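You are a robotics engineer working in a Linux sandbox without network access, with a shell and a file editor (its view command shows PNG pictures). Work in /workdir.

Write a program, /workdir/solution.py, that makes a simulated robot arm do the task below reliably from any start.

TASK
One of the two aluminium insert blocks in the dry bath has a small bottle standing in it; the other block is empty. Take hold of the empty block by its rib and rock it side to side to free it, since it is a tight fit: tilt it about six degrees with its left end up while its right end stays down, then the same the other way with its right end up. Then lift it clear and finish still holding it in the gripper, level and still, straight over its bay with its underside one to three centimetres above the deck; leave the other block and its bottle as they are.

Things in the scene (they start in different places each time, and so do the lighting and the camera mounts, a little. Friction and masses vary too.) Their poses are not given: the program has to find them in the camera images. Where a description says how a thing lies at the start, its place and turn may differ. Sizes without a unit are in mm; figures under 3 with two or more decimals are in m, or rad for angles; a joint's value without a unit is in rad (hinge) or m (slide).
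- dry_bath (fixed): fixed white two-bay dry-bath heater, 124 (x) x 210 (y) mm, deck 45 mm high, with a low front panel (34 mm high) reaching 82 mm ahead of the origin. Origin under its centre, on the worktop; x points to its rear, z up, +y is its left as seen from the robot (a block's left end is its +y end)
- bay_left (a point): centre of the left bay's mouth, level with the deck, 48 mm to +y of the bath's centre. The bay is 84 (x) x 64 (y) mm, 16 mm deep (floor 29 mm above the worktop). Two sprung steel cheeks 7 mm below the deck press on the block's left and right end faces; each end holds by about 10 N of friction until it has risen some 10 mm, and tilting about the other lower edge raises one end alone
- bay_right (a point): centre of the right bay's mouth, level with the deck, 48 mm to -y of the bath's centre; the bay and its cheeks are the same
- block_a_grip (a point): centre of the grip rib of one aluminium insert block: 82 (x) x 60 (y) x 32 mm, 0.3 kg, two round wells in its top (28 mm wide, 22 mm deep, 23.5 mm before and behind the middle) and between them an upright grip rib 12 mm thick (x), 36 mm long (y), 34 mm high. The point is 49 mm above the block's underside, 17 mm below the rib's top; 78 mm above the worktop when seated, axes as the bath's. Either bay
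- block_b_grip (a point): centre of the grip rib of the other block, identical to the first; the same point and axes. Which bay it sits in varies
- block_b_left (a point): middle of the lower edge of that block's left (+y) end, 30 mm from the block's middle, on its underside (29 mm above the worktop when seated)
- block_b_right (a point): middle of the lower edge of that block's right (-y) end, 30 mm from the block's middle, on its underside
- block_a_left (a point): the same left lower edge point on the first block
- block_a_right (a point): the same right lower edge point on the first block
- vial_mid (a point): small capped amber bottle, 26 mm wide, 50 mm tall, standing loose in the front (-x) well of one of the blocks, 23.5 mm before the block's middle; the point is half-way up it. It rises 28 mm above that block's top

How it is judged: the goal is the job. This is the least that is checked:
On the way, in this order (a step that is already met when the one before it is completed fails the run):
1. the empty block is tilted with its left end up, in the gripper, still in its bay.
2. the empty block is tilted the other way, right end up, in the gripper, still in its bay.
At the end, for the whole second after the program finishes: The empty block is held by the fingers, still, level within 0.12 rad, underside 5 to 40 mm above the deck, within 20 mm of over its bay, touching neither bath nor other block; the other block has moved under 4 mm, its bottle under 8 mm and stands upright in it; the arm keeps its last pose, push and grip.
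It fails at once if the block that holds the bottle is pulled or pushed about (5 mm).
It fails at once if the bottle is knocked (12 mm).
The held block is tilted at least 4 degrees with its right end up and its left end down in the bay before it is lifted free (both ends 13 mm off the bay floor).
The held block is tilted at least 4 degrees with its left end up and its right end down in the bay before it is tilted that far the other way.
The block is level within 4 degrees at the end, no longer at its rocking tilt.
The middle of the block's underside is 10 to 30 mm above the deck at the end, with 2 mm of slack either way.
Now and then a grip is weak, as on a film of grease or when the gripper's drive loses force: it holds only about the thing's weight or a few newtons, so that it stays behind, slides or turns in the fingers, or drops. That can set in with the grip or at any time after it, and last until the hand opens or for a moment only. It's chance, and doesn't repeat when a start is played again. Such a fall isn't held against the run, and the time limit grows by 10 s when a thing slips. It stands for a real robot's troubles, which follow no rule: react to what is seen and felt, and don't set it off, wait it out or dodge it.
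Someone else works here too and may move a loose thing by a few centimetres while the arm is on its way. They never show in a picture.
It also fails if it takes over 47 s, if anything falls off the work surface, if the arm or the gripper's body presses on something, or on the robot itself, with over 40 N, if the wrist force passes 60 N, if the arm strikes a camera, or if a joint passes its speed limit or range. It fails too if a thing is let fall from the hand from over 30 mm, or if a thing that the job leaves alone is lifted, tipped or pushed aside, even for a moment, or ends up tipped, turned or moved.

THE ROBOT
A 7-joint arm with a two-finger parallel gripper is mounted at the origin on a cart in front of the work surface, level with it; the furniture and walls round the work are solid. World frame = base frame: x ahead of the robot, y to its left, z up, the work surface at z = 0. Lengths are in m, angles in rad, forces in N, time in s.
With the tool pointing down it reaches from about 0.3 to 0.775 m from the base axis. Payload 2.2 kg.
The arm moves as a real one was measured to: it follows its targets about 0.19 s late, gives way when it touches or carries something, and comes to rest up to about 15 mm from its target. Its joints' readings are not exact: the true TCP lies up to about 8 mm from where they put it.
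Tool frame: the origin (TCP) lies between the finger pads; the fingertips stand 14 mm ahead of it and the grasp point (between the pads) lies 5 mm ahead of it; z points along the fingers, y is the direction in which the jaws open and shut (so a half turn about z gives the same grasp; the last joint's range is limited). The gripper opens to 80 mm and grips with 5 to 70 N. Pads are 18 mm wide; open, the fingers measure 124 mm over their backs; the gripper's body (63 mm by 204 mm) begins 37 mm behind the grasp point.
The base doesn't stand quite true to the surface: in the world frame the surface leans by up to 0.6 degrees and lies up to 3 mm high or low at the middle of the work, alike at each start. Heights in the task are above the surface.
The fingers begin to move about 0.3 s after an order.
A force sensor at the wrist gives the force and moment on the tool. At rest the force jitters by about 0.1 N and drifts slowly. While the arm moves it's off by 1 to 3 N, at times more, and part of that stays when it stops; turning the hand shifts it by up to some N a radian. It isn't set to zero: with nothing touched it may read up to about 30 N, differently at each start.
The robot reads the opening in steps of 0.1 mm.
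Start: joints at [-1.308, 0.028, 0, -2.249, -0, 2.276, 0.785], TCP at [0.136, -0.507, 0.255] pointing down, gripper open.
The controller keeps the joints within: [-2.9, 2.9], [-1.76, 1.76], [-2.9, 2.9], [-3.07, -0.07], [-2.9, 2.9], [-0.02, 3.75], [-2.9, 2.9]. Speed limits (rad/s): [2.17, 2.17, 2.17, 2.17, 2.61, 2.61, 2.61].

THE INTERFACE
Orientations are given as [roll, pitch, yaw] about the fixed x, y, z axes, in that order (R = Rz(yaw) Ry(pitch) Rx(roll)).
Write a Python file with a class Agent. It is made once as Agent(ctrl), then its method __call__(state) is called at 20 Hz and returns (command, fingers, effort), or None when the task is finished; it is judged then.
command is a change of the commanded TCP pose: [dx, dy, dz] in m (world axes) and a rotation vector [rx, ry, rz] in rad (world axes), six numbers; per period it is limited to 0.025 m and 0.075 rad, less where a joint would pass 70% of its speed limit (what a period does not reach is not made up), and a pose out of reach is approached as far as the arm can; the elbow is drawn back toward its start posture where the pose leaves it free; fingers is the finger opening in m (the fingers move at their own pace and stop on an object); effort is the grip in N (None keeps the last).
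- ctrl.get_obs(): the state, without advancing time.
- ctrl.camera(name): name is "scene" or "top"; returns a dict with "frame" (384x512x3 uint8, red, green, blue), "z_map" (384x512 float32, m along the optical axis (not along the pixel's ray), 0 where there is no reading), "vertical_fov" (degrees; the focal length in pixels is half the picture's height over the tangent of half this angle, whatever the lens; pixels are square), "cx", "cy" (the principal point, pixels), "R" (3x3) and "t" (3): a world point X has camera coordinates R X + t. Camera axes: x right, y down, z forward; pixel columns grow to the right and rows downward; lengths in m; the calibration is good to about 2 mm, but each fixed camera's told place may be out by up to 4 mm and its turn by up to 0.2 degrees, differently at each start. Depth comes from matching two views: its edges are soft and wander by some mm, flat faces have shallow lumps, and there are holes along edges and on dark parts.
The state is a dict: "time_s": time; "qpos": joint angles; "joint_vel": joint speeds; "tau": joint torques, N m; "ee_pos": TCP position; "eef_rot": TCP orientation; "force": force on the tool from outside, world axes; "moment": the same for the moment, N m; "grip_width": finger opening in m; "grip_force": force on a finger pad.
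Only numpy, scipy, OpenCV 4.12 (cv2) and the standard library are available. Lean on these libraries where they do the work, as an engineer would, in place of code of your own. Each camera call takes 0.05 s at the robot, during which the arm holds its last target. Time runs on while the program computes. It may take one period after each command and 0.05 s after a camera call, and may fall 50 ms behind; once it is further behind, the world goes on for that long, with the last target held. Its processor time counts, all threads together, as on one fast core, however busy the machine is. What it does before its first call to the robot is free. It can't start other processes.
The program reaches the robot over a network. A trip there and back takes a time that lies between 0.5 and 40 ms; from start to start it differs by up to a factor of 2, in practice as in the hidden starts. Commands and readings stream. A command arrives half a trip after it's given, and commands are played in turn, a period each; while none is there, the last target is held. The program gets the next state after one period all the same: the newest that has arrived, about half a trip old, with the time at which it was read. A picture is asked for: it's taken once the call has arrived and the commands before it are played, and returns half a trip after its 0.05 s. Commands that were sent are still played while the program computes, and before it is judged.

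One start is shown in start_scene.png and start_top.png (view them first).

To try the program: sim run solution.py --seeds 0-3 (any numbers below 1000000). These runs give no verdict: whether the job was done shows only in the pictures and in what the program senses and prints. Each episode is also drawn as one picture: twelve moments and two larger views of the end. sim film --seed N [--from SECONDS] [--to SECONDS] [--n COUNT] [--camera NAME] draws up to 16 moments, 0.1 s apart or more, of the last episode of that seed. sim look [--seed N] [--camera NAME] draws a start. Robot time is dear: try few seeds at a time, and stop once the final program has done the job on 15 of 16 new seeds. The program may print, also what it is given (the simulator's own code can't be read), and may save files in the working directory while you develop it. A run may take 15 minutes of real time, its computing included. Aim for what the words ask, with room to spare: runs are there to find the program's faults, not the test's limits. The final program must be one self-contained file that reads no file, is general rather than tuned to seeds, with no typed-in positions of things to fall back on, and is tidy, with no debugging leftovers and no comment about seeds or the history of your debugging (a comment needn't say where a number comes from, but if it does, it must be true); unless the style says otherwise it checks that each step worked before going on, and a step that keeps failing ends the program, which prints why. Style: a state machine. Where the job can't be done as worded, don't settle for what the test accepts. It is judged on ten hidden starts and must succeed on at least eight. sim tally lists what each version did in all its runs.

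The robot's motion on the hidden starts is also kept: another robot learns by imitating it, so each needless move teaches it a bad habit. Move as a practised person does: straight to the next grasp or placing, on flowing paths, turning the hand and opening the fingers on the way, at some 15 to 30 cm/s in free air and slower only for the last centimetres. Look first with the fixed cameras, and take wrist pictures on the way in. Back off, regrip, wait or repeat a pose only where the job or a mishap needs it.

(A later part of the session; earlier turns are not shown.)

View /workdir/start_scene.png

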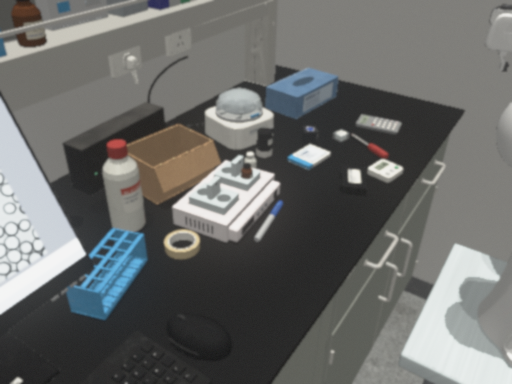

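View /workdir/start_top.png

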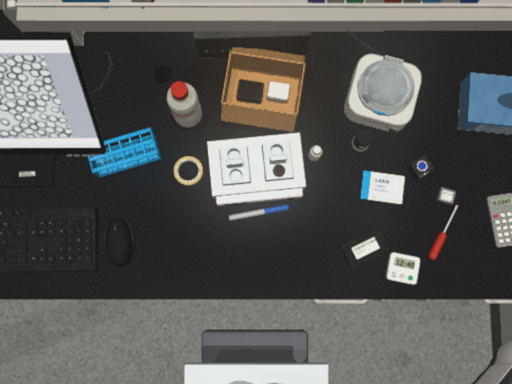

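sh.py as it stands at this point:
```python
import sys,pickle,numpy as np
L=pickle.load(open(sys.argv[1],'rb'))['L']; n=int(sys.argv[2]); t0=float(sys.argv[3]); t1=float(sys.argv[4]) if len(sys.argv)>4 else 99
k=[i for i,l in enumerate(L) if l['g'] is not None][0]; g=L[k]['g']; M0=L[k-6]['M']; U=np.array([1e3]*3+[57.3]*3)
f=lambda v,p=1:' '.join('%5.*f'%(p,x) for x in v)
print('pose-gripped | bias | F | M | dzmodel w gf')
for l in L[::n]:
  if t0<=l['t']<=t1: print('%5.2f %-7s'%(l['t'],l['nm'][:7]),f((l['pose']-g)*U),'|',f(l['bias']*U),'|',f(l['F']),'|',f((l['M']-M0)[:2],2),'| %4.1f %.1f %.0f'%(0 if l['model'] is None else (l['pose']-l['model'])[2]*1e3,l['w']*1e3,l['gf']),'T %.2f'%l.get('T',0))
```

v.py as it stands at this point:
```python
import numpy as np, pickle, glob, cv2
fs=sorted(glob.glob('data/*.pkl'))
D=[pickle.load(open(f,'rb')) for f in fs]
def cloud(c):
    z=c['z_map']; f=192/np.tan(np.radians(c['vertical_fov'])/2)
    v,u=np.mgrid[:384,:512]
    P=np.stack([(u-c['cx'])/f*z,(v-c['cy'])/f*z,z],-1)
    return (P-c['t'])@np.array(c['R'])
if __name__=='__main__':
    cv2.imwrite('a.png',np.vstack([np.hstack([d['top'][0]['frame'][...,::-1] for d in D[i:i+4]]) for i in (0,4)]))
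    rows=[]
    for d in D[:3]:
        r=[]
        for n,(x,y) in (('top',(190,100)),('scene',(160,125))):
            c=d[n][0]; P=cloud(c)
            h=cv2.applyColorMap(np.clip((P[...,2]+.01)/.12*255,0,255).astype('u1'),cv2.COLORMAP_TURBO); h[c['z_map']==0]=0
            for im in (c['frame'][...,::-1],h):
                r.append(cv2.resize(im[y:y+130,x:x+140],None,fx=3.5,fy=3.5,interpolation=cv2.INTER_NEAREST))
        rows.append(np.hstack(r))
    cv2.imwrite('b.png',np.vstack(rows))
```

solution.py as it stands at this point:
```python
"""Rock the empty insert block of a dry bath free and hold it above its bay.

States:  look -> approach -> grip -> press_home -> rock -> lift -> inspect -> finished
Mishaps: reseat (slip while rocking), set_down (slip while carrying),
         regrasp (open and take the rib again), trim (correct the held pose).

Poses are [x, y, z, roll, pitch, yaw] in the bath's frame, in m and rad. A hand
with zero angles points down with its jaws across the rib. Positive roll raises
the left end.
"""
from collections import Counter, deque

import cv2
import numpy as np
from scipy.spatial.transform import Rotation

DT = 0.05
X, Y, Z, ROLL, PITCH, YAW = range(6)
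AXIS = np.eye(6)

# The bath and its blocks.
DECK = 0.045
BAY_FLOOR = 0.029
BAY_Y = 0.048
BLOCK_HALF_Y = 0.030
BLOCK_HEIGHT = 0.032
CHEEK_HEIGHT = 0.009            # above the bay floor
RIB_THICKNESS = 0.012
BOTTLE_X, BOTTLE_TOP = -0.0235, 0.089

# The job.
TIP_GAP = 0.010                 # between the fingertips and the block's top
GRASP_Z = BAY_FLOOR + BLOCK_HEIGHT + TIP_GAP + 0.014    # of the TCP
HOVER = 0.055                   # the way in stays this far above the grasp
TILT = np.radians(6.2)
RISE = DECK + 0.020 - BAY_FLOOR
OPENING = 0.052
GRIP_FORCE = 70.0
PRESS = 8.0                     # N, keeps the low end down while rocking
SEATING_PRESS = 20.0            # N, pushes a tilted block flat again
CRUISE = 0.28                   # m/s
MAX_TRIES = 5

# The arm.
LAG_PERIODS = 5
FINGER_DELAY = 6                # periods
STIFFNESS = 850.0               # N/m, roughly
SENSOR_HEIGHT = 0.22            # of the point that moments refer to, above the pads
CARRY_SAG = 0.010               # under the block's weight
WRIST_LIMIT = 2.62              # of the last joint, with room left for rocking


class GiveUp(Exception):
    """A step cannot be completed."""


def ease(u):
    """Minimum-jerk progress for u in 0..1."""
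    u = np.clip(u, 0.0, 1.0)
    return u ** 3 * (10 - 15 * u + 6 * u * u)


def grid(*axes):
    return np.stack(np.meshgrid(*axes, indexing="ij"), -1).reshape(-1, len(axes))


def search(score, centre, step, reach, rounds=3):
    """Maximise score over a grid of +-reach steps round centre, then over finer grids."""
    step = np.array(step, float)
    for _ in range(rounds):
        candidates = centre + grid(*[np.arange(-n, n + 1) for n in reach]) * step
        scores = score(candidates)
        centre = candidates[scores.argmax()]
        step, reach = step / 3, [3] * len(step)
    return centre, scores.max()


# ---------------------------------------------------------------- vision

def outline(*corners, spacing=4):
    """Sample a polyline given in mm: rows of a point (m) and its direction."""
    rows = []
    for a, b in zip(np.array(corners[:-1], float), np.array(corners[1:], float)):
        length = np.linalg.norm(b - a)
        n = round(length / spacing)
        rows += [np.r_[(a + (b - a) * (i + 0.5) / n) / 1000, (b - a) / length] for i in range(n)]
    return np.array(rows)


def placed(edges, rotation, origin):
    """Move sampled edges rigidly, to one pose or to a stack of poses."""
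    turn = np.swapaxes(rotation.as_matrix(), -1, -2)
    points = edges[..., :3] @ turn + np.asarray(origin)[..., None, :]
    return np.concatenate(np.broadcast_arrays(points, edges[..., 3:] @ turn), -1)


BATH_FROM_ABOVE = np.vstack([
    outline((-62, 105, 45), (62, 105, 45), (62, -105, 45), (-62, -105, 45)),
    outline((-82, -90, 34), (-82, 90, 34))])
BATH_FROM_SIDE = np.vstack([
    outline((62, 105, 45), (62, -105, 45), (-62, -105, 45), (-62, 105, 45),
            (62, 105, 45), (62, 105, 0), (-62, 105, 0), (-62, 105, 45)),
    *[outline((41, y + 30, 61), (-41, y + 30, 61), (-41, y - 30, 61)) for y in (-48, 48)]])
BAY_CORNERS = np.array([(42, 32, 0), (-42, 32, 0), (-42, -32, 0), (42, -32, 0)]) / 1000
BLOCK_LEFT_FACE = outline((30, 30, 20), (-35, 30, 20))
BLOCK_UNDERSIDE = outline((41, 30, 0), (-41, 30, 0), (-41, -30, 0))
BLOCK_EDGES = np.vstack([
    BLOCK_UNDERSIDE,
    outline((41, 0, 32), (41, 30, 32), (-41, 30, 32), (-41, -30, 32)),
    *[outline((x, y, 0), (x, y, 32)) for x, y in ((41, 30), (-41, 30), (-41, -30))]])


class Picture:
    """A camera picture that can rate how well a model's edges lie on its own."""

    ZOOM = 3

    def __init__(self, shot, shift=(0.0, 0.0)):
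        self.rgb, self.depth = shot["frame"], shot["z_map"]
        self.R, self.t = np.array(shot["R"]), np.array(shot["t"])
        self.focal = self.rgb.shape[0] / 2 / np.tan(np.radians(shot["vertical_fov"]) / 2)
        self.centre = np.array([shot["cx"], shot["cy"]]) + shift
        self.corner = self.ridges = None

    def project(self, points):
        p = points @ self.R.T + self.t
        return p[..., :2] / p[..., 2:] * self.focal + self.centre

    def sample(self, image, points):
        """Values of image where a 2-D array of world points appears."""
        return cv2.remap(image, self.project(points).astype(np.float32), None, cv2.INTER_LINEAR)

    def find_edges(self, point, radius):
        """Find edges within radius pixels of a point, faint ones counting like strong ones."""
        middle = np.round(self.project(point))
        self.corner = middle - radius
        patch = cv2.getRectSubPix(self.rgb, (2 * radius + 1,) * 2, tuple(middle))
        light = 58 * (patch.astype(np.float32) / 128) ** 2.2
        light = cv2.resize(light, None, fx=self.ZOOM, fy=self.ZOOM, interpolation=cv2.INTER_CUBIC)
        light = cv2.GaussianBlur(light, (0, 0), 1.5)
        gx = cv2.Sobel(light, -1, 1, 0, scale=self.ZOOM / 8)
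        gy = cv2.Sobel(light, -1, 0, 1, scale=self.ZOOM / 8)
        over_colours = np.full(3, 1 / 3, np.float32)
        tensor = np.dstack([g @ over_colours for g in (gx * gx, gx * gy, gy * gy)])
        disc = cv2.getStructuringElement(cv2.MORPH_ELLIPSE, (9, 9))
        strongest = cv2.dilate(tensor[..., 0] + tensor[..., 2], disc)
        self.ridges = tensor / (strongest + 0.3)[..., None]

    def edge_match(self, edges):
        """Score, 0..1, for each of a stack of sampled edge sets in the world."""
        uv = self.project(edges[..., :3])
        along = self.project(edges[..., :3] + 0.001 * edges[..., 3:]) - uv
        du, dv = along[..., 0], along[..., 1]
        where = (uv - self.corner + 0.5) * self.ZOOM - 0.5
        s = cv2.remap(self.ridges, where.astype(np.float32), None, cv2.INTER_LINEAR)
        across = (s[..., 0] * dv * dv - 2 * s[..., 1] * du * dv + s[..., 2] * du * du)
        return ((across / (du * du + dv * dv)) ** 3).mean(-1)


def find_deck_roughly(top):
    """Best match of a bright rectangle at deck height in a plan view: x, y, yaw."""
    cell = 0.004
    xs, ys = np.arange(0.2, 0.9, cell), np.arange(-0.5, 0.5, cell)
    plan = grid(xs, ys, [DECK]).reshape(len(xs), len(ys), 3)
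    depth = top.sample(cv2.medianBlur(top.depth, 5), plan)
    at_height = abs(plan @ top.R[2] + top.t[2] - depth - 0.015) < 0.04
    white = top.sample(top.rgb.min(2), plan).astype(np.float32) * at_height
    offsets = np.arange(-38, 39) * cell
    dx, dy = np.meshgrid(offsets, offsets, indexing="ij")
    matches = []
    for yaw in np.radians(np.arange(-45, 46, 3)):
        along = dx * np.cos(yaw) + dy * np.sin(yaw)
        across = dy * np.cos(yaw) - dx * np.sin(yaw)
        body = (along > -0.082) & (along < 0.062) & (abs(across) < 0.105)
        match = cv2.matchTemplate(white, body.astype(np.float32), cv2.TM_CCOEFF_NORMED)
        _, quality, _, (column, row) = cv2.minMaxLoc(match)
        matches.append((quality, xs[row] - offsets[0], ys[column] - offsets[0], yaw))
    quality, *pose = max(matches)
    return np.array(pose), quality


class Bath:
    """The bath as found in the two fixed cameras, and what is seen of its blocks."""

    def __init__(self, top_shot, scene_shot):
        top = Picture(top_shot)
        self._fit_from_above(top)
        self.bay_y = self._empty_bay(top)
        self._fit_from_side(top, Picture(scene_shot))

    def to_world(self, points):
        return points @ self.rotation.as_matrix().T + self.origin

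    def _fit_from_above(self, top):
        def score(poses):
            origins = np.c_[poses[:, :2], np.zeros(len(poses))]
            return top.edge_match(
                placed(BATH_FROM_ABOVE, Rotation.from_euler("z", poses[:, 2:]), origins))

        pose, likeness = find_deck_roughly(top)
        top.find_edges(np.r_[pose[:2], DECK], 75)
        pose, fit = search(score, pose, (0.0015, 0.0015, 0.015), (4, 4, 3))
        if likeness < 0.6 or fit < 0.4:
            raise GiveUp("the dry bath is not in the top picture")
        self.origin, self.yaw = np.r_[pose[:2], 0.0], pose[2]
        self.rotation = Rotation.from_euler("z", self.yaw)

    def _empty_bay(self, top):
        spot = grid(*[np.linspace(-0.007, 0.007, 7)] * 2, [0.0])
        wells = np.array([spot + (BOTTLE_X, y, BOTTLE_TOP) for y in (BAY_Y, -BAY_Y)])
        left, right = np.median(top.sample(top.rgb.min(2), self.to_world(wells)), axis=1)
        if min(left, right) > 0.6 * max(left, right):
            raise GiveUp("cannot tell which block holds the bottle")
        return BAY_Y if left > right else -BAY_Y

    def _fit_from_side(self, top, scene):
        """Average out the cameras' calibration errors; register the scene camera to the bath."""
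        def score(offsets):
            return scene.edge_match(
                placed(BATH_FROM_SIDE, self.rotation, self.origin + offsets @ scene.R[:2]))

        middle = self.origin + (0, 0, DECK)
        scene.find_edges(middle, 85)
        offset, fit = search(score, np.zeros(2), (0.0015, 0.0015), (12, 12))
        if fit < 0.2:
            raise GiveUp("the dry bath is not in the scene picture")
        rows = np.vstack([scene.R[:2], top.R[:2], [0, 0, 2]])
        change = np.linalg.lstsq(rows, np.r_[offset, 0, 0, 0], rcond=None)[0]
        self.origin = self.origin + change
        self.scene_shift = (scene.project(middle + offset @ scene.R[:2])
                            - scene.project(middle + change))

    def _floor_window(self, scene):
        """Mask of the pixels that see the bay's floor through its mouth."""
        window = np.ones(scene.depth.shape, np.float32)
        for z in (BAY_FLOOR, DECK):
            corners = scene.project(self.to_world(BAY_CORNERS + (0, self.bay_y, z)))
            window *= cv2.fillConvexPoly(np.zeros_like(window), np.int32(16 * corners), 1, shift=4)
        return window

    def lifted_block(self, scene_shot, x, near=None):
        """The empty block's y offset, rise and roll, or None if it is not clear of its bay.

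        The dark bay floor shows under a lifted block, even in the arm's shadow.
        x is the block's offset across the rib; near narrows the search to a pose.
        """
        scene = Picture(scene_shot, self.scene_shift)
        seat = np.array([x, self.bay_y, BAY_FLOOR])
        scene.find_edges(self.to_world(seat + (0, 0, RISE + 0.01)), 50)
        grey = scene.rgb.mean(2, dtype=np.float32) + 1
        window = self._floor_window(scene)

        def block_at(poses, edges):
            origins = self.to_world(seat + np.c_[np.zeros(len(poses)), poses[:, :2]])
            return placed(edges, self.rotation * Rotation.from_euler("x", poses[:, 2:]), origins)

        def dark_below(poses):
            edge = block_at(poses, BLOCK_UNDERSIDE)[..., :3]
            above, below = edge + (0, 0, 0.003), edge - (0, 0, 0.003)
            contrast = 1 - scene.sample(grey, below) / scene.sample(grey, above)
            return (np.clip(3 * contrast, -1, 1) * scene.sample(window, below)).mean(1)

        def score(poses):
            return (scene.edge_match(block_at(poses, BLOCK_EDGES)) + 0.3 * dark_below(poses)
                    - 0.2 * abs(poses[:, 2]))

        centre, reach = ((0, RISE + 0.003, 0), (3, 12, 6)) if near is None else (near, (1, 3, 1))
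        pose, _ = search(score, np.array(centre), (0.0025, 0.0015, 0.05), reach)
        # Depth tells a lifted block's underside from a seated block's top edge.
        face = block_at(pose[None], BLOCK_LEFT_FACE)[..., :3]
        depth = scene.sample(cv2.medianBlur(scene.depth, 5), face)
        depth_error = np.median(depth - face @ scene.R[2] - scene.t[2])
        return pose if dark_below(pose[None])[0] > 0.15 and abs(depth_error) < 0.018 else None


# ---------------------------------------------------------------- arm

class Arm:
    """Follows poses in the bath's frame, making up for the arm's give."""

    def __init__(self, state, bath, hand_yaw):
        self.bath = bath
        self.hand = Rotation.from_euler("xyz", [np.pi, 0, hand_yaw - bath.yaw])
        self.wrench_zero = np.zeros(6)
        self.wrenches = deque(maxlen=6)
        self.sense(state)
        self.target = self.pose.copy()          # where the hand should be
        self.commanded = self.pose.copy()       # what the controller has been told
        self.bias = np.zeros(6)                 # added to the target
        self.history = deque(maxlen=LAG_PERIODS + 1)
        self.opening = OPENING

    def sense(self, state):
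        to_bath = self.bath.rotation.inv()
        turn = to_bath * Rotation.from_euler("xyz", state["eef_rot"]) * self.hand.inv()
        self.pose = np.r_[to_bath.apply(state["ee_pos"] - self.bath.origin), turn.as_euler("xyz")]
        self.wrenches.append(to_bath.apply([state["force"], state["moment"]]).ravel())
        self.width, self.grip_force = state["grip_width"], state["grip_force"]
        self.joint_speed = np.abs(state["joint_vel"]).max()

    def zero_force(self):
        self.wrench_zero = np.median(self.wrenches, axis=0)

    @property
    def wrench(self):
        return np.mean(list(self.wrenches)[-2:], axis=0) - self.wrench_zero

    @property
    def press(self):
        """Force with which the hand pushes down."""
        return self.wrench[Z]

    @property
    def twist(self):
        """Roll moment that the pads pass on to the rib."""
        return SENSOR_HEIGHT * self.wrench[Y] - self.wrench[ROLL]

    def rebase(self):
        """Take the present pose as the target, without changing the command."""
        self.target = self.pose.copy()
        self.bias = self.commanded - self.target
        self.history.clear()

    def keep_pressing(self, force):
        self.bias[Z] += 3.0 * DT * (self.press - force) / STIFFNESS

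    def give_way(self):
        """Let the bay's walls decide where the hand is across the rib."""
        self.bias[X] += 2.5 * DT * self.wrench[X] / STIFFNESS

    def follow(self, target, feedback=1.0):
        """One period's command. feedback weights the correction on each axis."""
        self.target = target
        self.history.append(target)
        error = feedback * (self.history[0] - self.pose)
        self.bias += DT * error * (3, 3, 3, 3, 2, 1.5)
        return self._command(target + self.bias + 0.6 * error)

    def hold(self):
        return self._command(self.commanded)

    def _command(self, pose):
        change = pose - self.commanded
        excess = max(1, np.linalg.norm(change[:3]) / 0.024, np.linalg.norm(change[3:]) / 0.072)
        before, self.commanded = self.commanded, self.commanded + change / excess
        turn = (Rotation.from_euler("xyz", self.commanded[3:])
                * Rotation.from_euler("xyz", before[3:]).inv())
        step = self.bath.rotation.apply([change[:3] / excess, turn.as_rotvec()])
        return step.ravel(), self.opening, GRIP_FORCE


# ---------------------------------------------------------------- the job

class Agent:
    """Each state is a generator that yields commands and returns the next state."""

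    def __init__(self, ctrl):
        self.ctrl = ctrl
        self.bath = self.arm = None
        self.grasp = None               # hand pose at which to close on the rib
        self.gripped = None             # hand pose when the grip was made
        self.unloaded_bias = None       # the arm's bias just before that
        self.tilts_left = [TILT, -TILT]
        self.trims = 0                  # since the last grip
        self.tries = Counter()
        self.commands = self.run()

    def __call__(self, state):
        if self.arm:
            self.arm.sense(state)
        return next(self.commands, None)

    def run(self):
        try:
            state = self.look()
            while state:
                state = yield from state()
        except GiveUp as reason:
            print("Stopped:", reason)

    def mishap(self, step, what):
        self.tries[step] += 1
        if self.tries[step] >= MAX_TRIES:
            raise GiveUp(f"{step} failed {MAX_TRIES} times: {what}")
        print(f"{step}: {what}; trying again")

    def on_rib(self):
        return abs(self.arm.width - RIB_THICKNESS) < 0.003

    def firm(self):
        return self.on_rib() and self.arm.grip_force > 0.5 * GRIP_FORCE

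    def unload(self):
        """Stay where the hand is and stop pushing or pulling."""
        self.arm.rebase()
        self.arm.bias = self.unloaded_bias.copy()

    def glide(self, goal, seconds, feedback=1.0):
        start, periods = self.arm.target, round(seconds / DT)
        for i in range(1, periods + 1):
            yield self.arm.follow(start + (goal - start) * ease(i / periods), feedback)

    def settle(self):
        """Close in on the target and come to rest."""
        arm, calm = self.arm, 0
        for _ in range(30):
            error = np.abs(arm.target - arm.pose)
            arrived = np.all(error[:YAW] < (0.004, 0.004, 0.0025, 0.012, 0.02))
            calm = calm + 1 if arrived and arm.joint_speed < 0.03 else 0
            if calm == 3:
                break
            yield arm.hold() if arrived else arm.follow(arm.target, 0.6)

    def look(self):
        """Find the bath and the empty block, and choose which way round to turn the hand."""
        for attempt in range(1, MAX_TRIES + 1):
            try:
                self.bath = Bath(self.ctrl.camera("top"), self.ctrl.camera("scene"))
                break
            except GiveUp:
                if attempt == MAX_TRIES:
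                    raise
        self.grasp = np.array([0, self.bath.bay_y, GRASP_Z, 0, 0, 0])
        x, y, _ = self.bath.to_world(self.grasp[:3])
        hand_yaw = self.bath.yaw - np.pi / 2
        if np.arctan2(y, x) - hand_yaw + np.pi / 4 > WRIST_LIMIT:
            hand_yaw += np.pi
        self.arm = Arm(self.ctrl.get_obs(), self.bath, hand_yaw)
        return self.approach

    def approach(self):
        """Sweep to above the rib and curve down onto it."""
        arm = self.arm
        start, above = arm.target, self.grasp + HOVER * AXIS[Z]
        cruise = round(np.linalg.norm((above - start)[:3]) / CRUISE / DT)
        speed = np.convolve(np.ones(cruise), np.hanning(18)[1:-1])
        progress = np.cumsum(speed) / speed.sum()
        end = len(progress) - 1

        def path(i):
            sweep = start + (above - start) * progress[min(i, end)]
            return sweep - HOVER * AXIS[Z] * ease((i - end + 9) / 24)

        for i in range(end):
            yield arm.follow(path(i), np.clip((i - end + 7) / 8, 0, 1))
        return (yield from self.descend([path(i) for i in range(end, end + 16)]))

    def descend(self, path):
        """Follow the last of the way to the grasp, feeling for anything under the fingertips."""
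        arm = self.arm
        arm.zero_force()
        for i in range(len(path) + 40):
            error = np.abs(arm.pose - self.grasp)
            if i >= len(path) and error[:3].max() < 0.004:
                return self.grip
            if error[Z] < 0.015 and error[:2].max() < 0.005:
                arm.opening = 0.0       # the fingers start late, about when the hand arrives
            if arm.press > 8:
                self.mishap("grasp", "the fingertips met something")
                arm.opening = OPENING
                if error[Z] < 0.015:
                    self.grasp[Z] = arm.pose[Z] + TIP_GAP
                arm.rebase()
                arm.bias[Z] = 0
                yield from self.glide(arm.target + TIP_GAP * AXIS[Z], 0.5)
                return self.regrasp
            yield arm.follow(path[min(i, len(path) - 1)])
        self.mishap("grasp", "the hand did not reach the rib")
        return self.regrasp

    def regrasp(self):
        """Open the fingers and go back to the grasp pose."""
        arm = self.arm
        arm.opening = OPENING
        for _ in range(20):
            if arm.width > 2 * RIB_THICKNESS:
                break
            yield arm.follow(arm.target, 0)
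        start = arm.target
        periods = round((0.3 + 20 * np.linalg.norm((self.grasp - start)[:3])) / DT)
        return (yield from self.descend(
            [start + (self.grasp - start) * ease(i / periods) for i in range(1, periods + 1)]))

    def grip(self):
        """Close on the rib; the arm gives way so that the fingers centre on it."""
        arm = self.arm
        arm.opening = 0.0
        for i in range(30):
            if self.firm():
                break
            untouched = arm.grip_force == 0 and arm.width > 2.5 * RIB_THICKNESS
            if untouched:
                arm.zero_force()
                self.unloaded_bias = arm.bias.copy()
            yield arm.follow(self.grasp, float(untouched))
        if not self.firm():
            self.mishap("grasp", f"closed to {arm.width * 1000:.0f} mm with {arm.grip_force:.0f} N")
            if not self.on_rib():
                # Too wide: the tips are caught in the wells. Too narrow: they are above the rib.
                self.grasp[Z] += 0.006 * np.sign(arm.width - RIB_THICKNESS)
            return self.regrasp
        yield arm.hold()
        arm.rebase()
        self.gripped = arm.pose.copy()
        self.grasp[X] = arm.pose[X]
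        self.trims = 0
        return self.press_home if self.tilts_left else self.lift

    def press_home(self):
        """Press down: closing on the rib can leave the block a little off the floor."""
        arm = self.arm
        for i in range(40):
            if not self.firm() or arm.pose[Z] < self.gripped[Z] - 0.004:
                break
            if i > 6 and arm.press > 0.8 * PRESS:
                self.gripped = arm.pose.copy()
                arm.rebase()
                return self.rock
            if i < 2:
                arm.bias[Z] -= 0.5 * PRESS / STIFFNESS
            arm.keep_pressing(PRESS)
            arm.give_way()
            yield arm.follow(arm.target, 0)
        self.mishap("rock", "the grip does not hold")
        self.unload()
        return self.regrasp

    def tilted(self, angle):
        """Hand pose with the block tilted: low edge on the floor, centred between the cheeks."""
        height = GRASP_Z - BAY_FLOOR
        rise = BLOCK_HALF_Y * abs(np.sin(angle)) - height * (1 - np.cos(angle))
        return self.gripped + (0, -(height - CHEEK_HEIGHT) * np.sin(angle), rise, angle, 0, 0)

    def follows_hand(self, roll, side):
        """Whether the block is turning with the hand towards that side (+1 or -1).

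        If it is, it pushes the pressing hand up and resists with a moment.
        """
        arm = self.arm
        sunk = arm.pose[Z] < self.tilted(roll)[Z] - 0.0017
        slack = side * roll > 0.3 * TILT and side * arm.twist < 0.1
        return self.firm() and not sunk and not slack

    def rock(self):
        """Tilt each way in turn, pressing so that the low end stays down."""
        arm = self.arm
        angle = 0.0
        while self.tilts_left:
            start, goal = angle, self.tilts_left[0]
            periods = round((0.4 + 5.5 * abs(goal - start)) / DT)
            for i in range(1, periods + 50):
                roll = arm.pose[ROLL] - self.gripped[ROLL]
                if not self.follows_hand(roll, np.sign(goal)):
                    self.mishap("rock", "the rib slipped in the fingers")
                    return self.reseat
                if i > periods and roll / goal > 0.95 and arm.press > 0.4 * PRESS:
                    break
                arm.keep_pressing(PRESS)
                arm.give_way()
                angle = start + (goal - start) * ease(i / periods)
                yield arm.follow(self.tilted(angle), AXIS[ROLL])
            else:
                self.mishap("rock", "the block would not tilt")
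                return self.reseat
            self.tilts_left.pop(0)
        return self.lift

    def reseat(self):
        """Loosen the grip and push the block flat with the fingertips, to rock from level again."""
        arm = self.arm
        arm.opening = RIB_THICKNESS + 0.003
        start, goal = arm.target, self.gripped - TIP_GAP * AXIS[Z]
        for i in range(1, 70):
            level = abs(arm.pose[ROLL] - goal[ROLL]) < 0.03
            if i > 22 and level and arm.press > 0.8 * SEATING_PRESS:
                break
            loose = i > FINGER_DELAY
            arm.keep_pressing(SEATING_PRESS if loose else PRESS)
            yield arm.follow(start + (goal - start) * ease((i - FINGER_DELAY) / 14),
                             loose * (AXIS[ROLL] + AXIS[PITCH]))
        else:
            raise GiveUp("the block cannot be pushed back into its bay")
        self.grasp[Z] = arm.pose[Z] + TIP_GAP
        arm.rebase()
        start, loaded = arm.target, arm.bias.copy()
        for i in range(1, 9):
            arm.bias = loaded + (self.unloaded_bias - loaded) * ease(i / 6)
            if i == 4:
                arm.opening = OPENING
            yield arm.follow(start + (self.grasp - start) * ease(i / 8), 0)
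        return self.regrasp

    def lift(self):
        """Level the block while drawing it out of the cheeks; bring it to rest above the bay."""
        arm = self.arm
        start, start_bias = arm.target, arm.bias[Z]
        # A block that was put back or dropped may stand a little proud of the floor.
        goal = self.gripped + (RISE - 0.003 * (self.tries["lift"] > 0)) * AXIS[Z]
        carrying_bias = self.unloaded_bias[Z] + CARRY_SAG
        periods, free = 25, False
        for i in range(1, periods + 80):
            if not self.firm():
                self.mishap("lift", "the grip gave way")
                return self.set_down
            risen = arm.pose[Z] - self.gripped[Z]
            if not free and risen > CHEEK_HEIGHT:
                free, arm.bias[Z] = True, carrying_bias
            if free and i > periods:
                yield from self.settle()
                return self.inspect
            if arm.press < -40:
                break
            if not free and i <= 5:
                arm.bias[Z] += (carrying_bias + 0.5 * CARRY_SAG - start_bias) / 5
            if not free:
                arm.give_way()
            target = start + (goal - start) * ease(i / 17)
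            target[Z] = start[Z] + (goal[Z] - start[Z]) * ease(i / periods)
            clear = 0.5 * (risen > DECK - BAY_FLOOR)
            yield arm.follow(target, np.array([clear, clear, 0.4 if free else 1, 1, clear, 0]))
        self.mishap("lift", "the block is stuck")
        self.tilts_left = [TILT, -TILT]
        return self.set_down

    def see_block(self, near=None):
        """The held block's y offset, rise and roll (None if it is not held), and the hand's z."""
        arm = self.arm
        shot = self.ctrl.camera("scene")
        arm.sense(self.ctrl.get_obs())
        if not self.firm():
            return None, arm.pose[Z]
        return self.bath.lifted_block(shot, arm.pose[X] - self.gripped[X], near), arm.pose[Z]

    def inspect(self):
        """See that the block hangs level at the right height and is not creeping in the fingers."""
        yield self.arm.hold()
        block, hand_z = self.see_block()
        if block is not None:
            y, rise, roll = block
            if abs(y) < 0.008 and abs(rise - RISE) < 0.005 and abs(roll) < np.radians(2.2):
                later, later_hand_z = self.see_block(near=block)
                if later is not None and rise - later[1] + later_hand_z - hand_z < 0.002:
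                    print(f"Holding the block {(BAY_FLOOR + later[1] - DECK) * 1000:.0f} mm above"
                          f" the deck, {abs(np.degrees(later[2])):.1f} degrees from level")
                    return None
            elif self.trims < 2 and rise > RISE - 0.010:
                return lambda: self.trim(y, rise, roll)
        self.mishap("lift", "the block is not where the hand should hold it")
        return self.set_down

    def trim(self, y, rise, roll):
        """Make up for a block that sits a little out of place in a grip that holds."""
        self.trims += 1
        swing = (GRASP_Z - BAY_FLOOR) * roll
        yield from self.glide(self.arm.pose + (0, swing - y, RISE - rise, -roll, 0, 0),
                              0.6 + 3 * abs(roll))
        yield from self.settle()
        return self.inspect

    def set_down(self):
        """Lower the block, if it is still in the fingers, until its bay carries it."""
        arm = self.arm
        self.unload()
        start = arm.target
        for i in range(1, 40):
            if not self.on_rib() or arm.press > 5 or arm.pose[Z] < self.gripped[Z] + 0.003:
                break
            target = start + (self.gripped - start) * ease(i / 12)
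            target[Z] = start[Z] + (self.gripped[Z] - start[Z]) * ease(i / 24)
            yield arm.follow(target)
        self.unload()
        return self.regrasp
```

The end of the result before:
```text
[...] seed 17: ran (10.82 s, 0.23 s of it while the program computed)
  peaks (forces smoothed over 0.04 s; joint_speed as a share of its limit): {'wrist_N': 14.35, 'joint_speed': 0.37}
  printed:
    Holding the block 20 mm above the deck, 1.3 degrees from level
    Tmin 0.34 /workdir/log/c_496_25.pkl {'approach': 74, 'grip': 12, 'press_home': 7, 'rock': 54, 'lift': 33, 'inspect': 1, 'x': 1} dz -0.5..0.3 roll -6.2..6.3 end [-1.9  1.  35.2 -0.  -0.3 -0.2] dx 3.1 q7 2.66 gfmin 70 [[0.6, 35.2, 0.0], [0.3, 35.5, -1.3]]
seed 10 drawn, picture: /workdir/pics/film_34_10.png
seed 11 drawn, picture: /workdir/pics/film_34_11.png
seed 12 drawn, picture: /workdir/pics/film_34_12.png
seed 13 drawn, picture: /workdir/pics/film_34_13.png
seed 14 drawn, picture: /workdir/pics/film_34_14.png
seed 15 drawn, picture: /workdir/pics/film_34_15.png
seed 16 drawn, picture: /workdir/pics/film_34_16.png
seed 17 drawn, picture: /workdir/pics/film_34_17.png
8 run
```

```bash
cd /workdir; python sh.py log/c_477* 2 4.0 10.6 | cut -c1-150; python sh.py log/c_498* 2 8 | cut -c1-150
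```

View /workdir/pics/film_34_14.png

```text
pose-gripped | bias | F | M | dzmodel w gf
 4.06 grip     -3.0  -0.5  -0.6   0.2   0.5  -0.2 |   5.4  -1.0  -1.7  -0.5  -0.7  -0.2 |  -0.0  -0.1   0.3 |  0.01  0.02 |  0.0 27.1 0 T -0.03
 4.16 grip     -2.0   0.1  -0.3   0.2   0.3  -0.1 |   5.4  -1.0  -1.7  -0.5  -0.7  -0.2 |   4.4  -0.8  -3.1 | -0.12 -0.89 |  0.0 17.3 2 T -0.04
 4.26 grip      0.0   0.0   0.1   0.1  -0.0  -0.0 |   5.4  -1.0  -1.7  -0.5  -0.7  -0.2 |   0.2   0.9  -0.1 |  0.24 -0.05 |  0.0 11.6 70 T 0.01
 4.36 press_h   0.1   0.0  -0.0  -0.0   0.0   0.0 |   1.4  -0.7 -12.8  -0.1  -0.4  -0.4 |   0.1   0.4   2.1 |  0.19  0.01 | -0.1 11.6 70 T -0.11
 4.46 press_h   0.1   0.0  -0.2  -0.1   0.0   0.0 |   1.5  -0.7 -14.6  -0.1  -0.4  -0.4 |   0.2   1.2   4.5 |  0.39  0.08 | -0.3 11.6 70 T -0.15
 4.56 press_h   0.3   0.1  -0.5  -0.3  -0.0   0.0 |   1.3  -0.7 -14.6  -0.1  -0.4  -0.4 |  -1.4   1.0  10.6 |  0.44  0.73 | -0.6 11.6 70 T -0.22
 4.66 rock      0.5   0.1  -0.6  -0.4  -0.0   0.0 |   0.2  -0.8 -12.5   0.3  -0.4  -0.4 |  -2.5   1.2  13.1 |  0.52  1.12 |  0.0 11.6 70 T -0.26
 4.76 rock      0.6   0.1  -0.6  -0.5  -0.0  -0.1 |  -0.6  -0.8 -10.4   0.3  -0.4  -0.4 |  -3.1   1.1  14.0 |  0.54  1.27 | -0.0 11.6 70 T -0.30
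 4.86 rock      0.6   0.1  -0.6  -0.4  -0.0  -0.2 |  -1.5  -0.8  -8.5   0.4  -0.4  -0.4 |  -2.7   0.8  12.5 |  0.45  1.23 | -0.0 11.6 70 T -0.30
 4.96 rock      0.6   0.1  -0.5  -0.3  -0.0  -0.5 |  -2.2  -0.8  -7.3   0.4  -0.4  -0.4 |  -2.2   0.2  11.1 |  0.29  1.14 | -0.0 11.6 70 T -0.28
 5.06 rock      0.6   0.0  -0.5   0.0  -0.0  -0.5 |  -2.8  -0.8  -6.3   0.3  -0.4  -0.4 |  -2.2  -0.4  10.3 | -0.06  1.11 | -0.2 11.6 70 T -0.09
 5.16 rock      0.6  -0.2  -0.5   0.6  -0.0  -0.5 |  -3.4  -0.8  -5.6   0.3  -0.4  -0.4 |  -2.0   0.9   9.0 | -0.07  1.05 | -0.4 11.6 70 T 0.13
 5.26 rock      0.6  -0.6  -0.3   1.3  -0.1  -0.5 |  -4.1  -0.8  -5.2   0.4  -0.4  -0.4 |  -2.1   0.4   9.5 | -0.33  1.20 | -0.6 11.6 70 T 0.40
 5.36 rock      0.6  -1.6   0.3   2.4  -0.2  -0.6 |  -4.8  -0.8  -4.6   0.5  -0.4  -0.4 |  -1.9   0.5   9.4 | -0.28  1.23 | -0.5 11.6 70 T 0.41
 5.46 rock      0.4  -2.6   1.0   3.5  -0.4  -0.6 |  -5.4  -0.8  -4.1   0.6  -0.4  -0.4 |  -3.1   1.1   9.7 | -0.22  1.24 | -0.4 11.6 70 T 0.45
 5.56 rock      0.2  -3.6   1.6   4.5  -0.6  -0.7 |  -6.2  -0.8  -3.6   0.7  -0.4  -0.4 |  -2.0   1.5   8.7 | -0.18  1.13 | -0.2 11.6 70 T 0.48
 5.66 rock      0.0  -4.3   2.0   5.2  -0.7  -0.6 |  -6.7  -0.8  -3.5   0.7  -0.4  -0.4 |  -1.7   1.4   8.0 | -0.19  1.03 | -0.0 11.6 70 T 0.44
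 5.76 rock     -0.1  -4.6   2.3   5.6  -0.8  -0.6 |  -7.2  -0.8  -3.5   0.8  -0.4  -0.4 |  -1.6   1.0   8.2 | -0.21  0.95 |  0.0 11.6 70 T 0.40
 5.86 rock     -0.2  -4.7   2.4   5.8  -0.9  -0.6 |  -7.7  -0.8  -3.4   0.8  -0.4  -0.4 |  -1.4   0.3   7.6 | -0.41  0.87 |  0.1 11.6 70 T 0.43
 5.96 rock     -0.2  -4.8   2.5   5.9  -0.9  -0.6 |  -8.0  -0.8  -3.5   0.8  -0.4  -0.4 |  -1.1  -0.3   7.8 | -0.56  0.82 |  0.1 11.6 70 T 0.46
 6.06 rock     -0.3  -4.8   2.5   5.9  -0.9  -0.6 |  -8.2  -0.8  -3.8   0.7  -0.4  -0.4 |  -0.6  -0.2   7.3 | -0.54  0.70 |  0.1 11.6 70 T 0.50
 6.16 rock     -0.3  -4.9   2.5   5.9  -0.9  -0.6 |  -8.4  -0.8  -4.0   0.7  -0.4  -0.4 |  -0.2   0.4   7.2 | -0.38  0.59 |  0.1 11.6 70 T 0.46
 6.26 reseat   -0.7  -4.3   2.1   5.8  -0.8  -0.5 |  -8.3  -0.8  -5.7   0.6  -0.4  -0.4 |   3.5   1.3   0.7 |  0.14 -0.58 | -0.2 11.9 27 T 0.10
 6.36 reseat   -0.8  -3.3   1.5   5.5  -0.7  -0.4 |  -8.3  -0.8  -8.3   0.6  -0.4  -0.4 |   3.8   0.4   0.7 | -0.08 -0.75 | -0.7 11.9 24 T 0.15
 6.46 reseat   -0.7  -2.3   0.8   5.2  -0.7  -0.4 |  -8.3  -0.8 -11.0   0.6  -0.4  -0.4 |   3.7   0.1   1.0 | -0.07 -0.71 | -1.3 11.9 24 T 0.07
 6.56 reseat   -0.6  -1.6  -0.1   5.1  -0.7  -0.4 |  -8.3  -0.8 -15.3   0.4  -0.3  -0.4 |   2.9   0.5   2.6 | -0.04 -0.59 | -2.1 11.9 24 T 0.13
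 6.66 reseat   -1.5  -1.8  -1.8   5.0  -0.6  -0.4 |  -8.3  -0.8 -21.6  -0.1  -0.2  -0.4 |   2.4   0.4   3.0 |  0.10 -0.50 | -3.8 14.5 1 T 0.08
 6.76 reseat   -1.8  -2.8  -4.0   4.3  -0.5  -0.2 |  -8.3  -0.8 -27.4  -0.4  -0.1  -0.4 |   2.4   0.2   3.6 |  0.03 -0.58 | -5.7 14.9 1 T -0.04
 6.86 reseat   -1.2  -3.0  -7.5   3.4  -0.6  -0.2 |  -8.3  -0.8 -31.6  -0.4   0.0  -0.4 |  -4.9   0.6  21.5 |  0.25  1.18 | -8.8 15.1 11 T -0.04
 6.96 reseat   -1.4  -2.8  -7.8   2.7  -0.5  -0.3 |  -8.3  -0.8 -31.6  -0.3   0.1  -0.4 |  -6.4   0.9  23.3 |  0.29  1.29 | -8.7 15.1 16 T -0.09
 7.06 reseat   -1.4  -2.6  -7.8   2.0  -0.4  -0.3 |  -8.3  -0.8 -29.9  -0.3   0.2  -0.4 |  -7.4   0.6  26.0 |  0.31  1.51 | -8.4 15.1 18 T -0.18
 7.16 reseat   -1.3  -2.4  -7.7   1.2  -0.4  -0.3 |  -8.3  -0.8 -27.7  -0.3   0.3  -0.4 |  -7.0  -0.1  26.6 |  0.16  1.62 | -8.0 15.1 14 T -0.16
 7.26 reseat   -1.3  -2.2  -7.7   0.5  -0.4  -0.3 |  -8.3  -0.8 -25.4  -0.4   0.4  -0.4 |  -6.5  -0.5  25.8 |  0.03  1.50 | -7.5 15.1 13 T -0.15
 7.36 reseat   -1.3  -2.0  -7.6  -0.1  -0.4  -0.3 |  -6.1   1.3 -26.5  -0.9   0.9  -0.1 |  -6.2  -0.5  24.4 | -0.02  1.43 | -7.2 15.1 12 T -0.12
 7.46 reseat   -1.3  -1.9  -7.6  -0.4  -0.3  -0.3 |  -0.5   0.1 -14.6  -0.8   0.1  -0.2 |  -5.9  -0.4  23.0 | -0.01  1.37 | -7.0 15.1 12 T -0.09
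 7.56 reseat   -1.2  -1.9  -7.4  -0.5  -0.3  -0.3 |   5.2  -1.1  -2.8  -0.6  -0.6  -0.2 |  -4.6  -0.6  16.7 | -0.07  1.05 | -6.9 15.1 9 T -0.07
 7.66 reseat   -1.0  -2.0  -7.1  -0.5  -0.4  -0.3 |   5.6  -1.2  -1.9  -0.6  -0.7  -0.2 |  -3.7   0.0   6.0 |  0.08  0.89 | -6.5 15.1 4 T -0.07
 7.76 regrasp  -0.2  -1.9  -6.6  -0.5  -0.5  -0.2 |   5.6  -1.2  -1.9  -0.6  -0.7  -0.2 |  -0.4  -0.6  -0.2 |  0.01  0.08 | -6.0 15.1 0 T -0.11
 7.86 regrasp   2.3  -1.7  -5.1  -0.5  -0.7  -0.2 |   5.6  -1.2  -1.9  -0.6  -0.7  -0.2 |   0.6  -0.8   0.1 |  0.05  0.11 | -4.6 16.7 0 T -0.18
 7.96 regrasp   4.1  -1.7  -4.1  -0.5  -0.9  -0.2 |   5.0  -0.9  -0.9  -0.4  -0.5  -0.2 |  -0.0   0.3  -0.5 |  0.03  0.05 | -3.5 25.1 0 T 0.03
 8.06 regrasp   5.0  -1.7  -3.5  -0.5  -1.0  -0.2 |   3.5  -0.2   0.9  -0.1  -0.3  -0.2 |   0.1   0.4   0.5 |  0.01 -0.01 | -3.0 34.8 0 T 0.10
 8.16 regrasp   3.7  -0.5  -3.3  -0.2  -0.4  -0.5 |   2.3   0.1   2.6   0.1  -0.1  -0.2 |  -0.1   0.5   0.9 |  0.02  0.05 | -2.9 44.8 0 T 0.15
 8.26 regrasp   2.8   1.2  -1.9   0.1   0.0  -0.5 |   1.4  -0.0   4.0   0.2  -0.1  -0.1 |  -0.1   0.5  -0.0 |  0.02  0.06 | -1.6 51.0 0 T 0.10
 8.36 grip      3.2   1.8   0.2   0.2   0.0  -0.4 |   0.5  -0.4   4.8   0.3  -0.0  -0.1 |  -0.2  -0.0  -0.0 |  0.04  0.03 |  0.5 46.4 0 T -0.01
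 8.46 grip      3.8   1.2   1.9   0.3  -0.1  -0.4 |  -0.6  -0.8   5.1   0.4   0.1  -0.0 |   0.1  -0.4   0.5 |  0.03  0.01 |  2.2 37.1 0 T -0.06
 8.56 grip      3.7   0.3   2.5   0.3  -0.1  -0.3 |  -1.2  -0.8   5.1   0.4   0.1  -0.0 |   0.2  -0.2   0.2 | -0.01  0.04 |  2.7 27.1 0 T -0.03
 8.66 grip      3.2  -0.3   2.2   0.3  -0.0  -0.3 |  -1.2  -0.8   5.1   0.4   0.1  -0.0 |  -7.2   0.6   9.9 |  0.01  1.82 |  2.5 17.3 5 T 0.10
 8.76 grip      0.2  -0.3   2.2   0.4   0.5  -0.4 |  -1.2  -0.8   5.1   0.4   0.1  -0.0 |   2.5  -0.7  -2.6 | -0.13 -0.53 |  2.4 11.6 70 T 0.08
 8.86 press_h   0.2  -0.3   2.2   0.4   0.5  -0.5 |  -0.6  -0.2  -8.2   0.5  -0.1   0.3 |   2.5  -1.1  -3.4 | -0.21 -0.57 | -0.0 11.6 70 T 0.00
 8.96 press_h   0.1  -0.3   2.1   0.4   0.5  -0.5 |   0.1  -0.2 -11.6   0.5  -0.1   0.3 |   2.3  -0.5   0.5 | -0.10 -0.49 | -0.1 11.7 55 T 0.01
 9.06 press_h   0.1  -0.3   2.0   0.4   0.5  -0.5 |   0.5  -0.2 -13.3   0.5  -0.1   0.3 |   0.7   0.5   5.0 |  0.12 -0.12 | -0.3 11.7 54 T 0.03
 9.16 press_h   0.1  -0.2   1.6   0.4   0.5  -0.5 |   0.6  -0.2 -14.3   0.5  -0.1   0.3 |   0.6  -0.0   5.3 | -0.00 -0.06 | -0.6 11.7 54 T 0.02
 9.26 press_h   0.1  -0.2   0.6   0.4   0.5  -0.6 |   0.8  -0.2 -15.3   0.5  -0.1   0.3 |   0.7  -0.1   5.2 |  0.01 -0.11 | -1.6 11.7 54 T -0.01
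 9.36 press_h   0.1  -0.2  -0.6   0.5   0.4  -0.6 |   1.0  -0.2 -16.3   0.5  -0.1   0.3 |   0.8   0.0   5.1 |  0.02 -0.11 | -2.9 11.7 54 T -0.02
 9.46 regrasp   0.1  -0.1  -1.8   0.5   0.4  -0.6 |  -0.6  -0.8   5.1   0.4   0.1  -0.0 |   0.1  -0.1   5.0 | -0.01 -0.10 | -4.1 11.7 54 T 0.01
 9.56 regrasp   0.1  -0.1  -2.8   0.5   0.5  -0.6 |  -0.6  -0.8   5.1   0.4   0.1  -0.0 |   0.7  -0.3   4.5 |  0.00 -0.16 | -5.0 11.7 54 T -0.03
 9.66 regrasp   0.2  -0.1  -2.7   0.5   0.5  -0.7 |  -0.6  -0.8   5.1   0.4   0.1  -0.0 |   0.3  -0.2  -0.3 | -0.04 -0.10 | -5.0 11.7 54 T 0.02
 9.76 regrasp   0.2  -0.1  -2.7   0.6   0.5  -0.8 |  -0.6  -0.8   5.1   0.4   0.1  -0.0 |   0.4  -0.4  -0.2 | -0.09 -0.09 | -5.0 11.7 54 T 0.03
 9.86 regrasp   0.2  -0.1  -2.7   0.6   0.5  -0.8 |  -0.6  -0.8   5.1   0.4   0.1  -0.0 |   0.2  -0.1   0.2 | -0.02  0.01 | -5.0 17.1 0 T 0.01
 9.96 regrasp   0.2  -0.1  -2.7   0.6   0.5  -0.8 |  -0.6  -0.8   5.2   0.3   0.1  -0.0 |  -0.1   0.2   0.0 | -0.01  0.02 | -5.0 26.5 0 T 0.02
10.06 regrasp   0.2  -0.1  -2.7   0.6   0.5  -0.8 |  -0.7  -0.8   5.5   0.3   0.1  -0.0 |   0.1   0.1  -0.0 |  0.00  0.01 | -5.0 36.5 0 T 0.02
10.16 regrasp   0.3  -0.1  -2.6   0.6   0.4  -0.8 |  -0.7  -0.8   5.7   0.3   0.1   0.0 |  -0.2  -0.3   0.0 | -0.02 -0.00 | -4.9 46.5 0 T -0.03
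10.26 regrasp   0.6  -0.2  -1.9   0.6   0.4  -0.7 |  -0.9  -0.8   5.9   0.3   0.1   0.0 |  -0.1   0.0   0.3 |  0.01  0.01 | -4.2 51.3 0 T -0.02
10.36 grip      1.3  -0.3  -0.6   0.5   0.2  -0.6 |  -1.2  -0.7   6.2   0.3   0.1   0.1 |  -0.3  -0.0  -0.1 | -0.02  0.02 | -2.9 46.4 0 T 0.00
10.46 grip      2.1  -0.4   1.0   0.5   0.0  -0.5 |  -1.7  -0.5   6.5   0.2   0.2   0.1 |   0.1  -0.2   0.2 | -0.00  0.03 | -1.3 37.1 0 T -0.01
10.56 grip      2.5  -0.5   2.0   0.5  -0.1  -0.4 |  -2.0  -0.4   6.6   0.2   0.2   0.1 |   0.1   0.2   0.1 | -0.01  0.03 | -0.2 27.1 0 T 0.01
pose-gripped | bias | F | M | dzmodel w gf
 8.03 rock     -0.4   5.1   2.1  -5.8  -0.9  -0.1 |  -1.9   1.2 -13.3  -1.5   0.1   0.3 |   0.2  -2.5   8.0 | -0.15  0.41 |  0.0 11.6 70 T -0.43
 8.12 rock     -0.4   5.5   2.2  -6.1  -0.9  -0.1 |  -1.9   1.2 -13.2  -1.6   0.1   0.3 |  -0.3  -1.8   8.6 | -0.17  0.42 | -0.0 11.6 70 T -0.27
 8.22 lift     -0.3   5.6   2.2  -6.3  -0.9  -0.1 |  -2.0   1.2  -2.4  -1.7   0.1   0.3 |  -0.3  -1.9   8.0 | -0.09  0.41 | -0.1 11.6 70 T -0.32
 8.32 lift     -0.3   5.7   2.4  -6.4  -0.9  -0.1 |  -2.0   1.2   8.3  -1.7   0.1   0.3 |   0.7  -1.2   4.6 |  0.11  0.19 |  0.1 11.6 70 T -0.38
 8.43 lift     -0.3   5.6   2.7  -6.6  -0.7  -0.1 |  -1.6   1.2  13.6  -1.7   0.1   0.3 |   1.4  -0.7  -1.3 |  0.29 -0.10 |  0.3 11.6 69 T -0.41
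 8.53 lift     -0.2   5.5   3.0  -6.7  -0.6  -0.2 |  -1.2   1.2  13.5  -1.6   0.1   0.3 |   0.8  -0.2  -4.9 |  0.44 -0.03 |  0.6 11.6 69 T -0.48
 8.62 lift     -0.2   5.5   3.1  -6.6  -0.6  -0.2 |  -1.1   1.2  13.8  -1.3   0.1   0.3 |   0.5  -0.5  -5.8 |  0.30 -0.08 |  0.7 11.6 69 T -0.44
 8.72 lift      0.2   5.2   3.7  -6.1  -0.3  -0.4 |  -1.1   1.2  14.6  -0.9   0.1   0.3 |  -0.3  -0.7  -7.5 |  0.22  0.08 |  1.5 11.6 69 T -0.41
 8.82 lift      0.7   4.4   5.7  -5.0   0.3  -0.5 |  -1.1   1.2  15.9  -0.3   0.1   0.3 |  -0.5  -0.1  -8.0 |  0.19  0.09 |  4.0 11.6 69 T -0.30
 8.93 lift      2.0   2.6  11.6  -3.5   0.6  -0.5 |  -1.3   1.2   8.8   0.3   0.1   0.3 |  -1.4  -2.4  -4.5 | -0.69  0.12 | 10.6 11.6 69 T 0.14
 9.03 lift      3.1   0.7  20.4  -2.0   0.7  -0.5 |  -1.7   1.2   8.9   0.7  -0.0   0.3 |  -0.6   0.0  -2.5 |  0.04  0.05 | 20.1 11.6 69 T -0.06
 9.12 lift      4.1   0.9  28.0  -0.9   0.4  -0.4 |  -2.2   1.1   8.6   0.8  -0.1   0.3 |   0.8   0.0  -2.7 |  0.06 -0.03 | 28.3 11.6 69 T -0.08
 9.22 lift      3.3   1.1  31.5  -0.5   0.2  -0.3 |  -2.7   0.9   8.3   0.9  -0.1   0.3 |   0.4  -0.2  -3.1 |  0.03 -0.01 | 31.9 11.6 69 T -0.04
 9.32 lift      1.5   1.4  32.5  -0.5   0.2  -0.2 |  -3.0   0.8   8.2   1.0  -0.2   0.3 |   0.1  -0.2  -3.7 |  0.03  0.05 | 32.9 11.6 69 T -0.07
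 9.43 lift      0.3   1.4  32.8  -0.5   0.3  -0.1 |  -3.0   0.5   8.4   1.0  -0.2   0.3 |   0.1  -0.1  -3.3 |  0.04  0.05 | 33.3 11.6 69 T -0.04
 9.53 lift      0.1   1.3  33.2  -0.5   0.2  -0.1 |  -3.0   0.5   8.4   1.0  -0.2   0.3 |   0.1   0.3  -3.4 |  0.03  0.03 | 33.7 11.6 69 T -0.02
 9.62 x         0.2   1.4  34.4  -0.4   0.1  -0.1 |  -3.0   0.5   8.4   1.0  -0.2   0.3 |   0.1   0.1  -3.1 |  0.04  0.03 | 34.9 11.6 69 T 0.04
```

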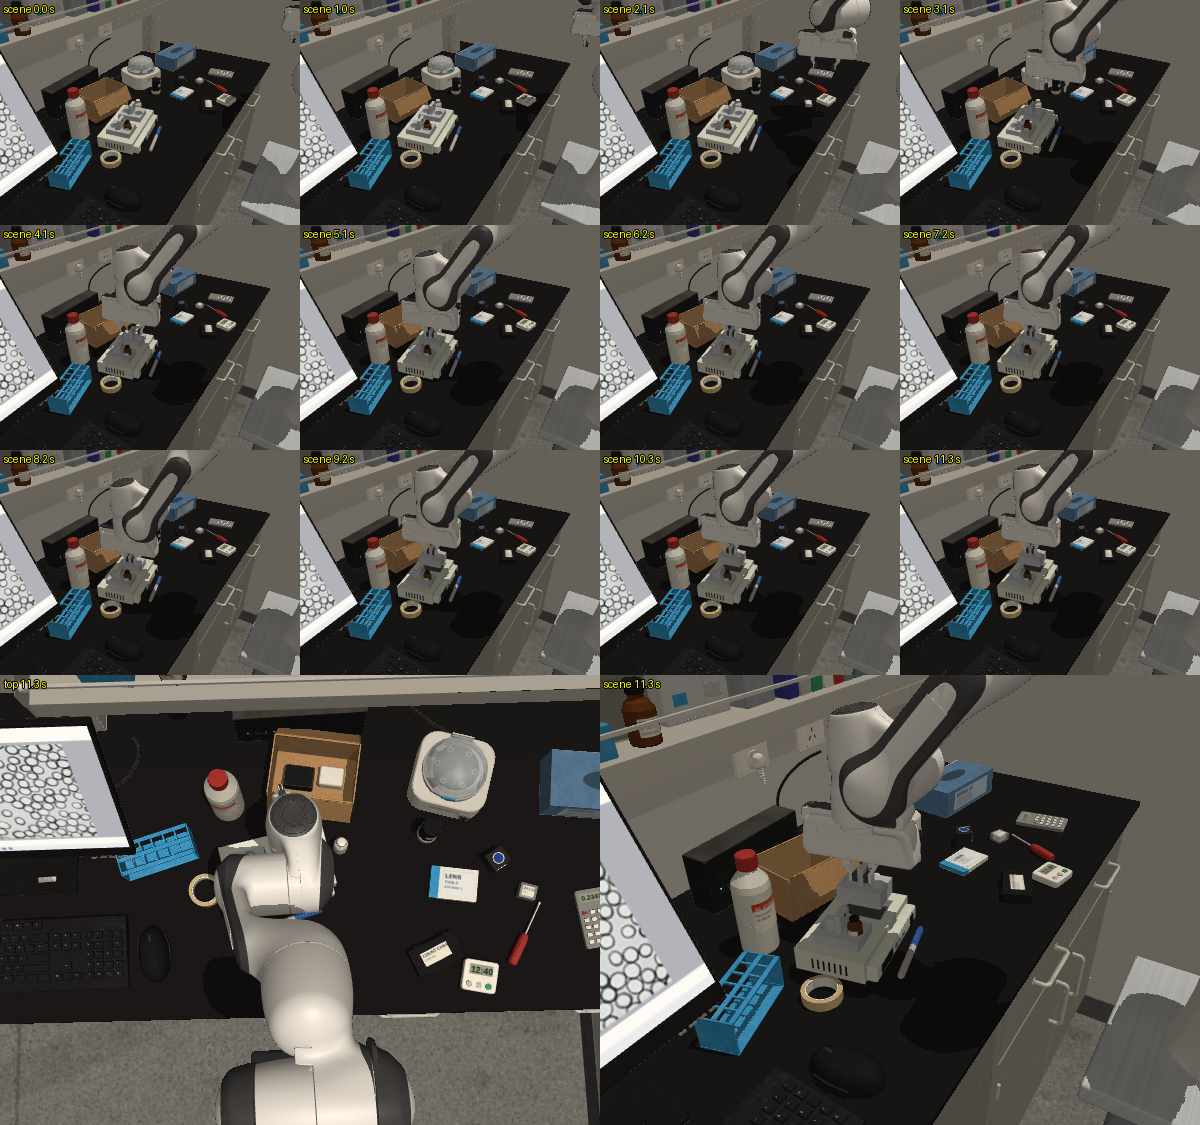

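```bash
cd /workdir; sed -i 's/self.arm.grip_force > 0.5 \* GRIP_FORCE/self.arm.grip_force > 0.85 * GRIP_FORCE/' solution.py
cat > cl.py <<'E'
import pickle,glob
from solution import *
from v import cloud
for f in sorted(glob.glob('log/[bc]_*')+glob.glob('log/a_4*')+glob.glob('log/a_541*')):
    d=pickle.load(open(f,'rb')); c=d['pics'][0][2]; B=Bath(c,d['pics'][1][2]); c=dict(c,z_map=cv2.medianBlur(c['z_map'],3)); P=cloud(c)[c['z_map']>0]
    r=c['frame'][c['z_map']>0].astype(int); cap=P[(r[:,0]>2*r[:,1])&(r[:,0]>120)&(P[:,2]>.13)&(P[:,0]<.85)]
    Q=B.rotation.inv().apply(P-B.origin)-[0,B.bay_y,0]; D=np.hypot(np.maximum(abs(Q[:,0])-.102,0),np.maximum(abs(Q[:,1])-.032,0))
    print(f,'yaw %.0f'%np.degrees(B.yaw),B.bay_y,'cap',np.median(cap,0).round(3),'clear %.0f mm'%(1e3*D[Q[:,2]>.108].min()),'max h near %.0f'%(1e3*Q[D<.02,2].max()), 'box h %.0f'%(1e3*np.percentile(P[(abs(P[:,0]-.72)<.09)&(abs(P[:,1]+.02)<.09),2],99.5)))
E
python cl.py
```

```text
log/a_462_108.pkl yaw -10 0.048 cap [0.72  0.159 0.171] clear 112 mm max h near 74 box h 379
log/a_488_-6.pkl yaw -4 -0.048 cap [0.72  0.161 0.178] clear 194 mm max h near 86 box h 355
log/a_541_15.pkl yaw 7 -0.048 cap [0.719 0.162 0.184] clear 130 mm max h near 95 box h 362
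log/b_532_89.pkl yaw 15 0.048 cap [0.718 0.166 0.175] clear 67 mm max h near 77 box h 350
log/b_540_-41.pkl yaw -17 0.048 cap [0.723 0.16  0.181] clear 130 mm max h near 91 box h 397
log/b_544_4.pkl yaw -15 0.048 cap [0.718 0.163 0.168] clear 84 mm max h near 81 box h 376
log/b_545_-11.pkl yaw -14 0.048 cap [0.723 0.161 0.184] clear 101 mm max h near 89 box h 364
log/b_575_-19.pkl yaw 3 0.048 cap [0.721 0.16  0.173] clear 72 mm max h near 91 box h 355
log/c_477_-47.pkl yaw -5 -0.048 cap [0.722 0.164 0.175] clear 195 mm max h near 86 box h 356
log/c_494_-18.pkl yaw -5 0.048 cap [0.72  0.158 0.172] clear 121 mm max h near 82 box h 353
log/c_496_25.pkl yaw -5 -0.048 cap [0.715 0.159 0.179] clear 170 mm max h near 91 box h 360
log/c_498_87.pkl yaw -12 0.048 cap [0.72  0.161 0.176] clear 72 mm max h near 90 box h 377
log/c_508_94.pkl yaw -11 0.048 cap [0.718 0.161 0.183] clear 66 mm max h near 94 box h 386
log/c_516_-12.pkl yaw -16 -0.048 cap [0.717 0.161 0.174] clear 178 mm max h near 85 box h 378
log/c_520_16.pkl yaw 2 -0.048 cap [0.721 0.161 0.181] clear 154 mm max h near 87 box h 356
log/c_585_66.pkl yaw 13 -0.048 cap [0.716 0.164 0.18 ] clear 67 mm max h near 92 box h 394
```

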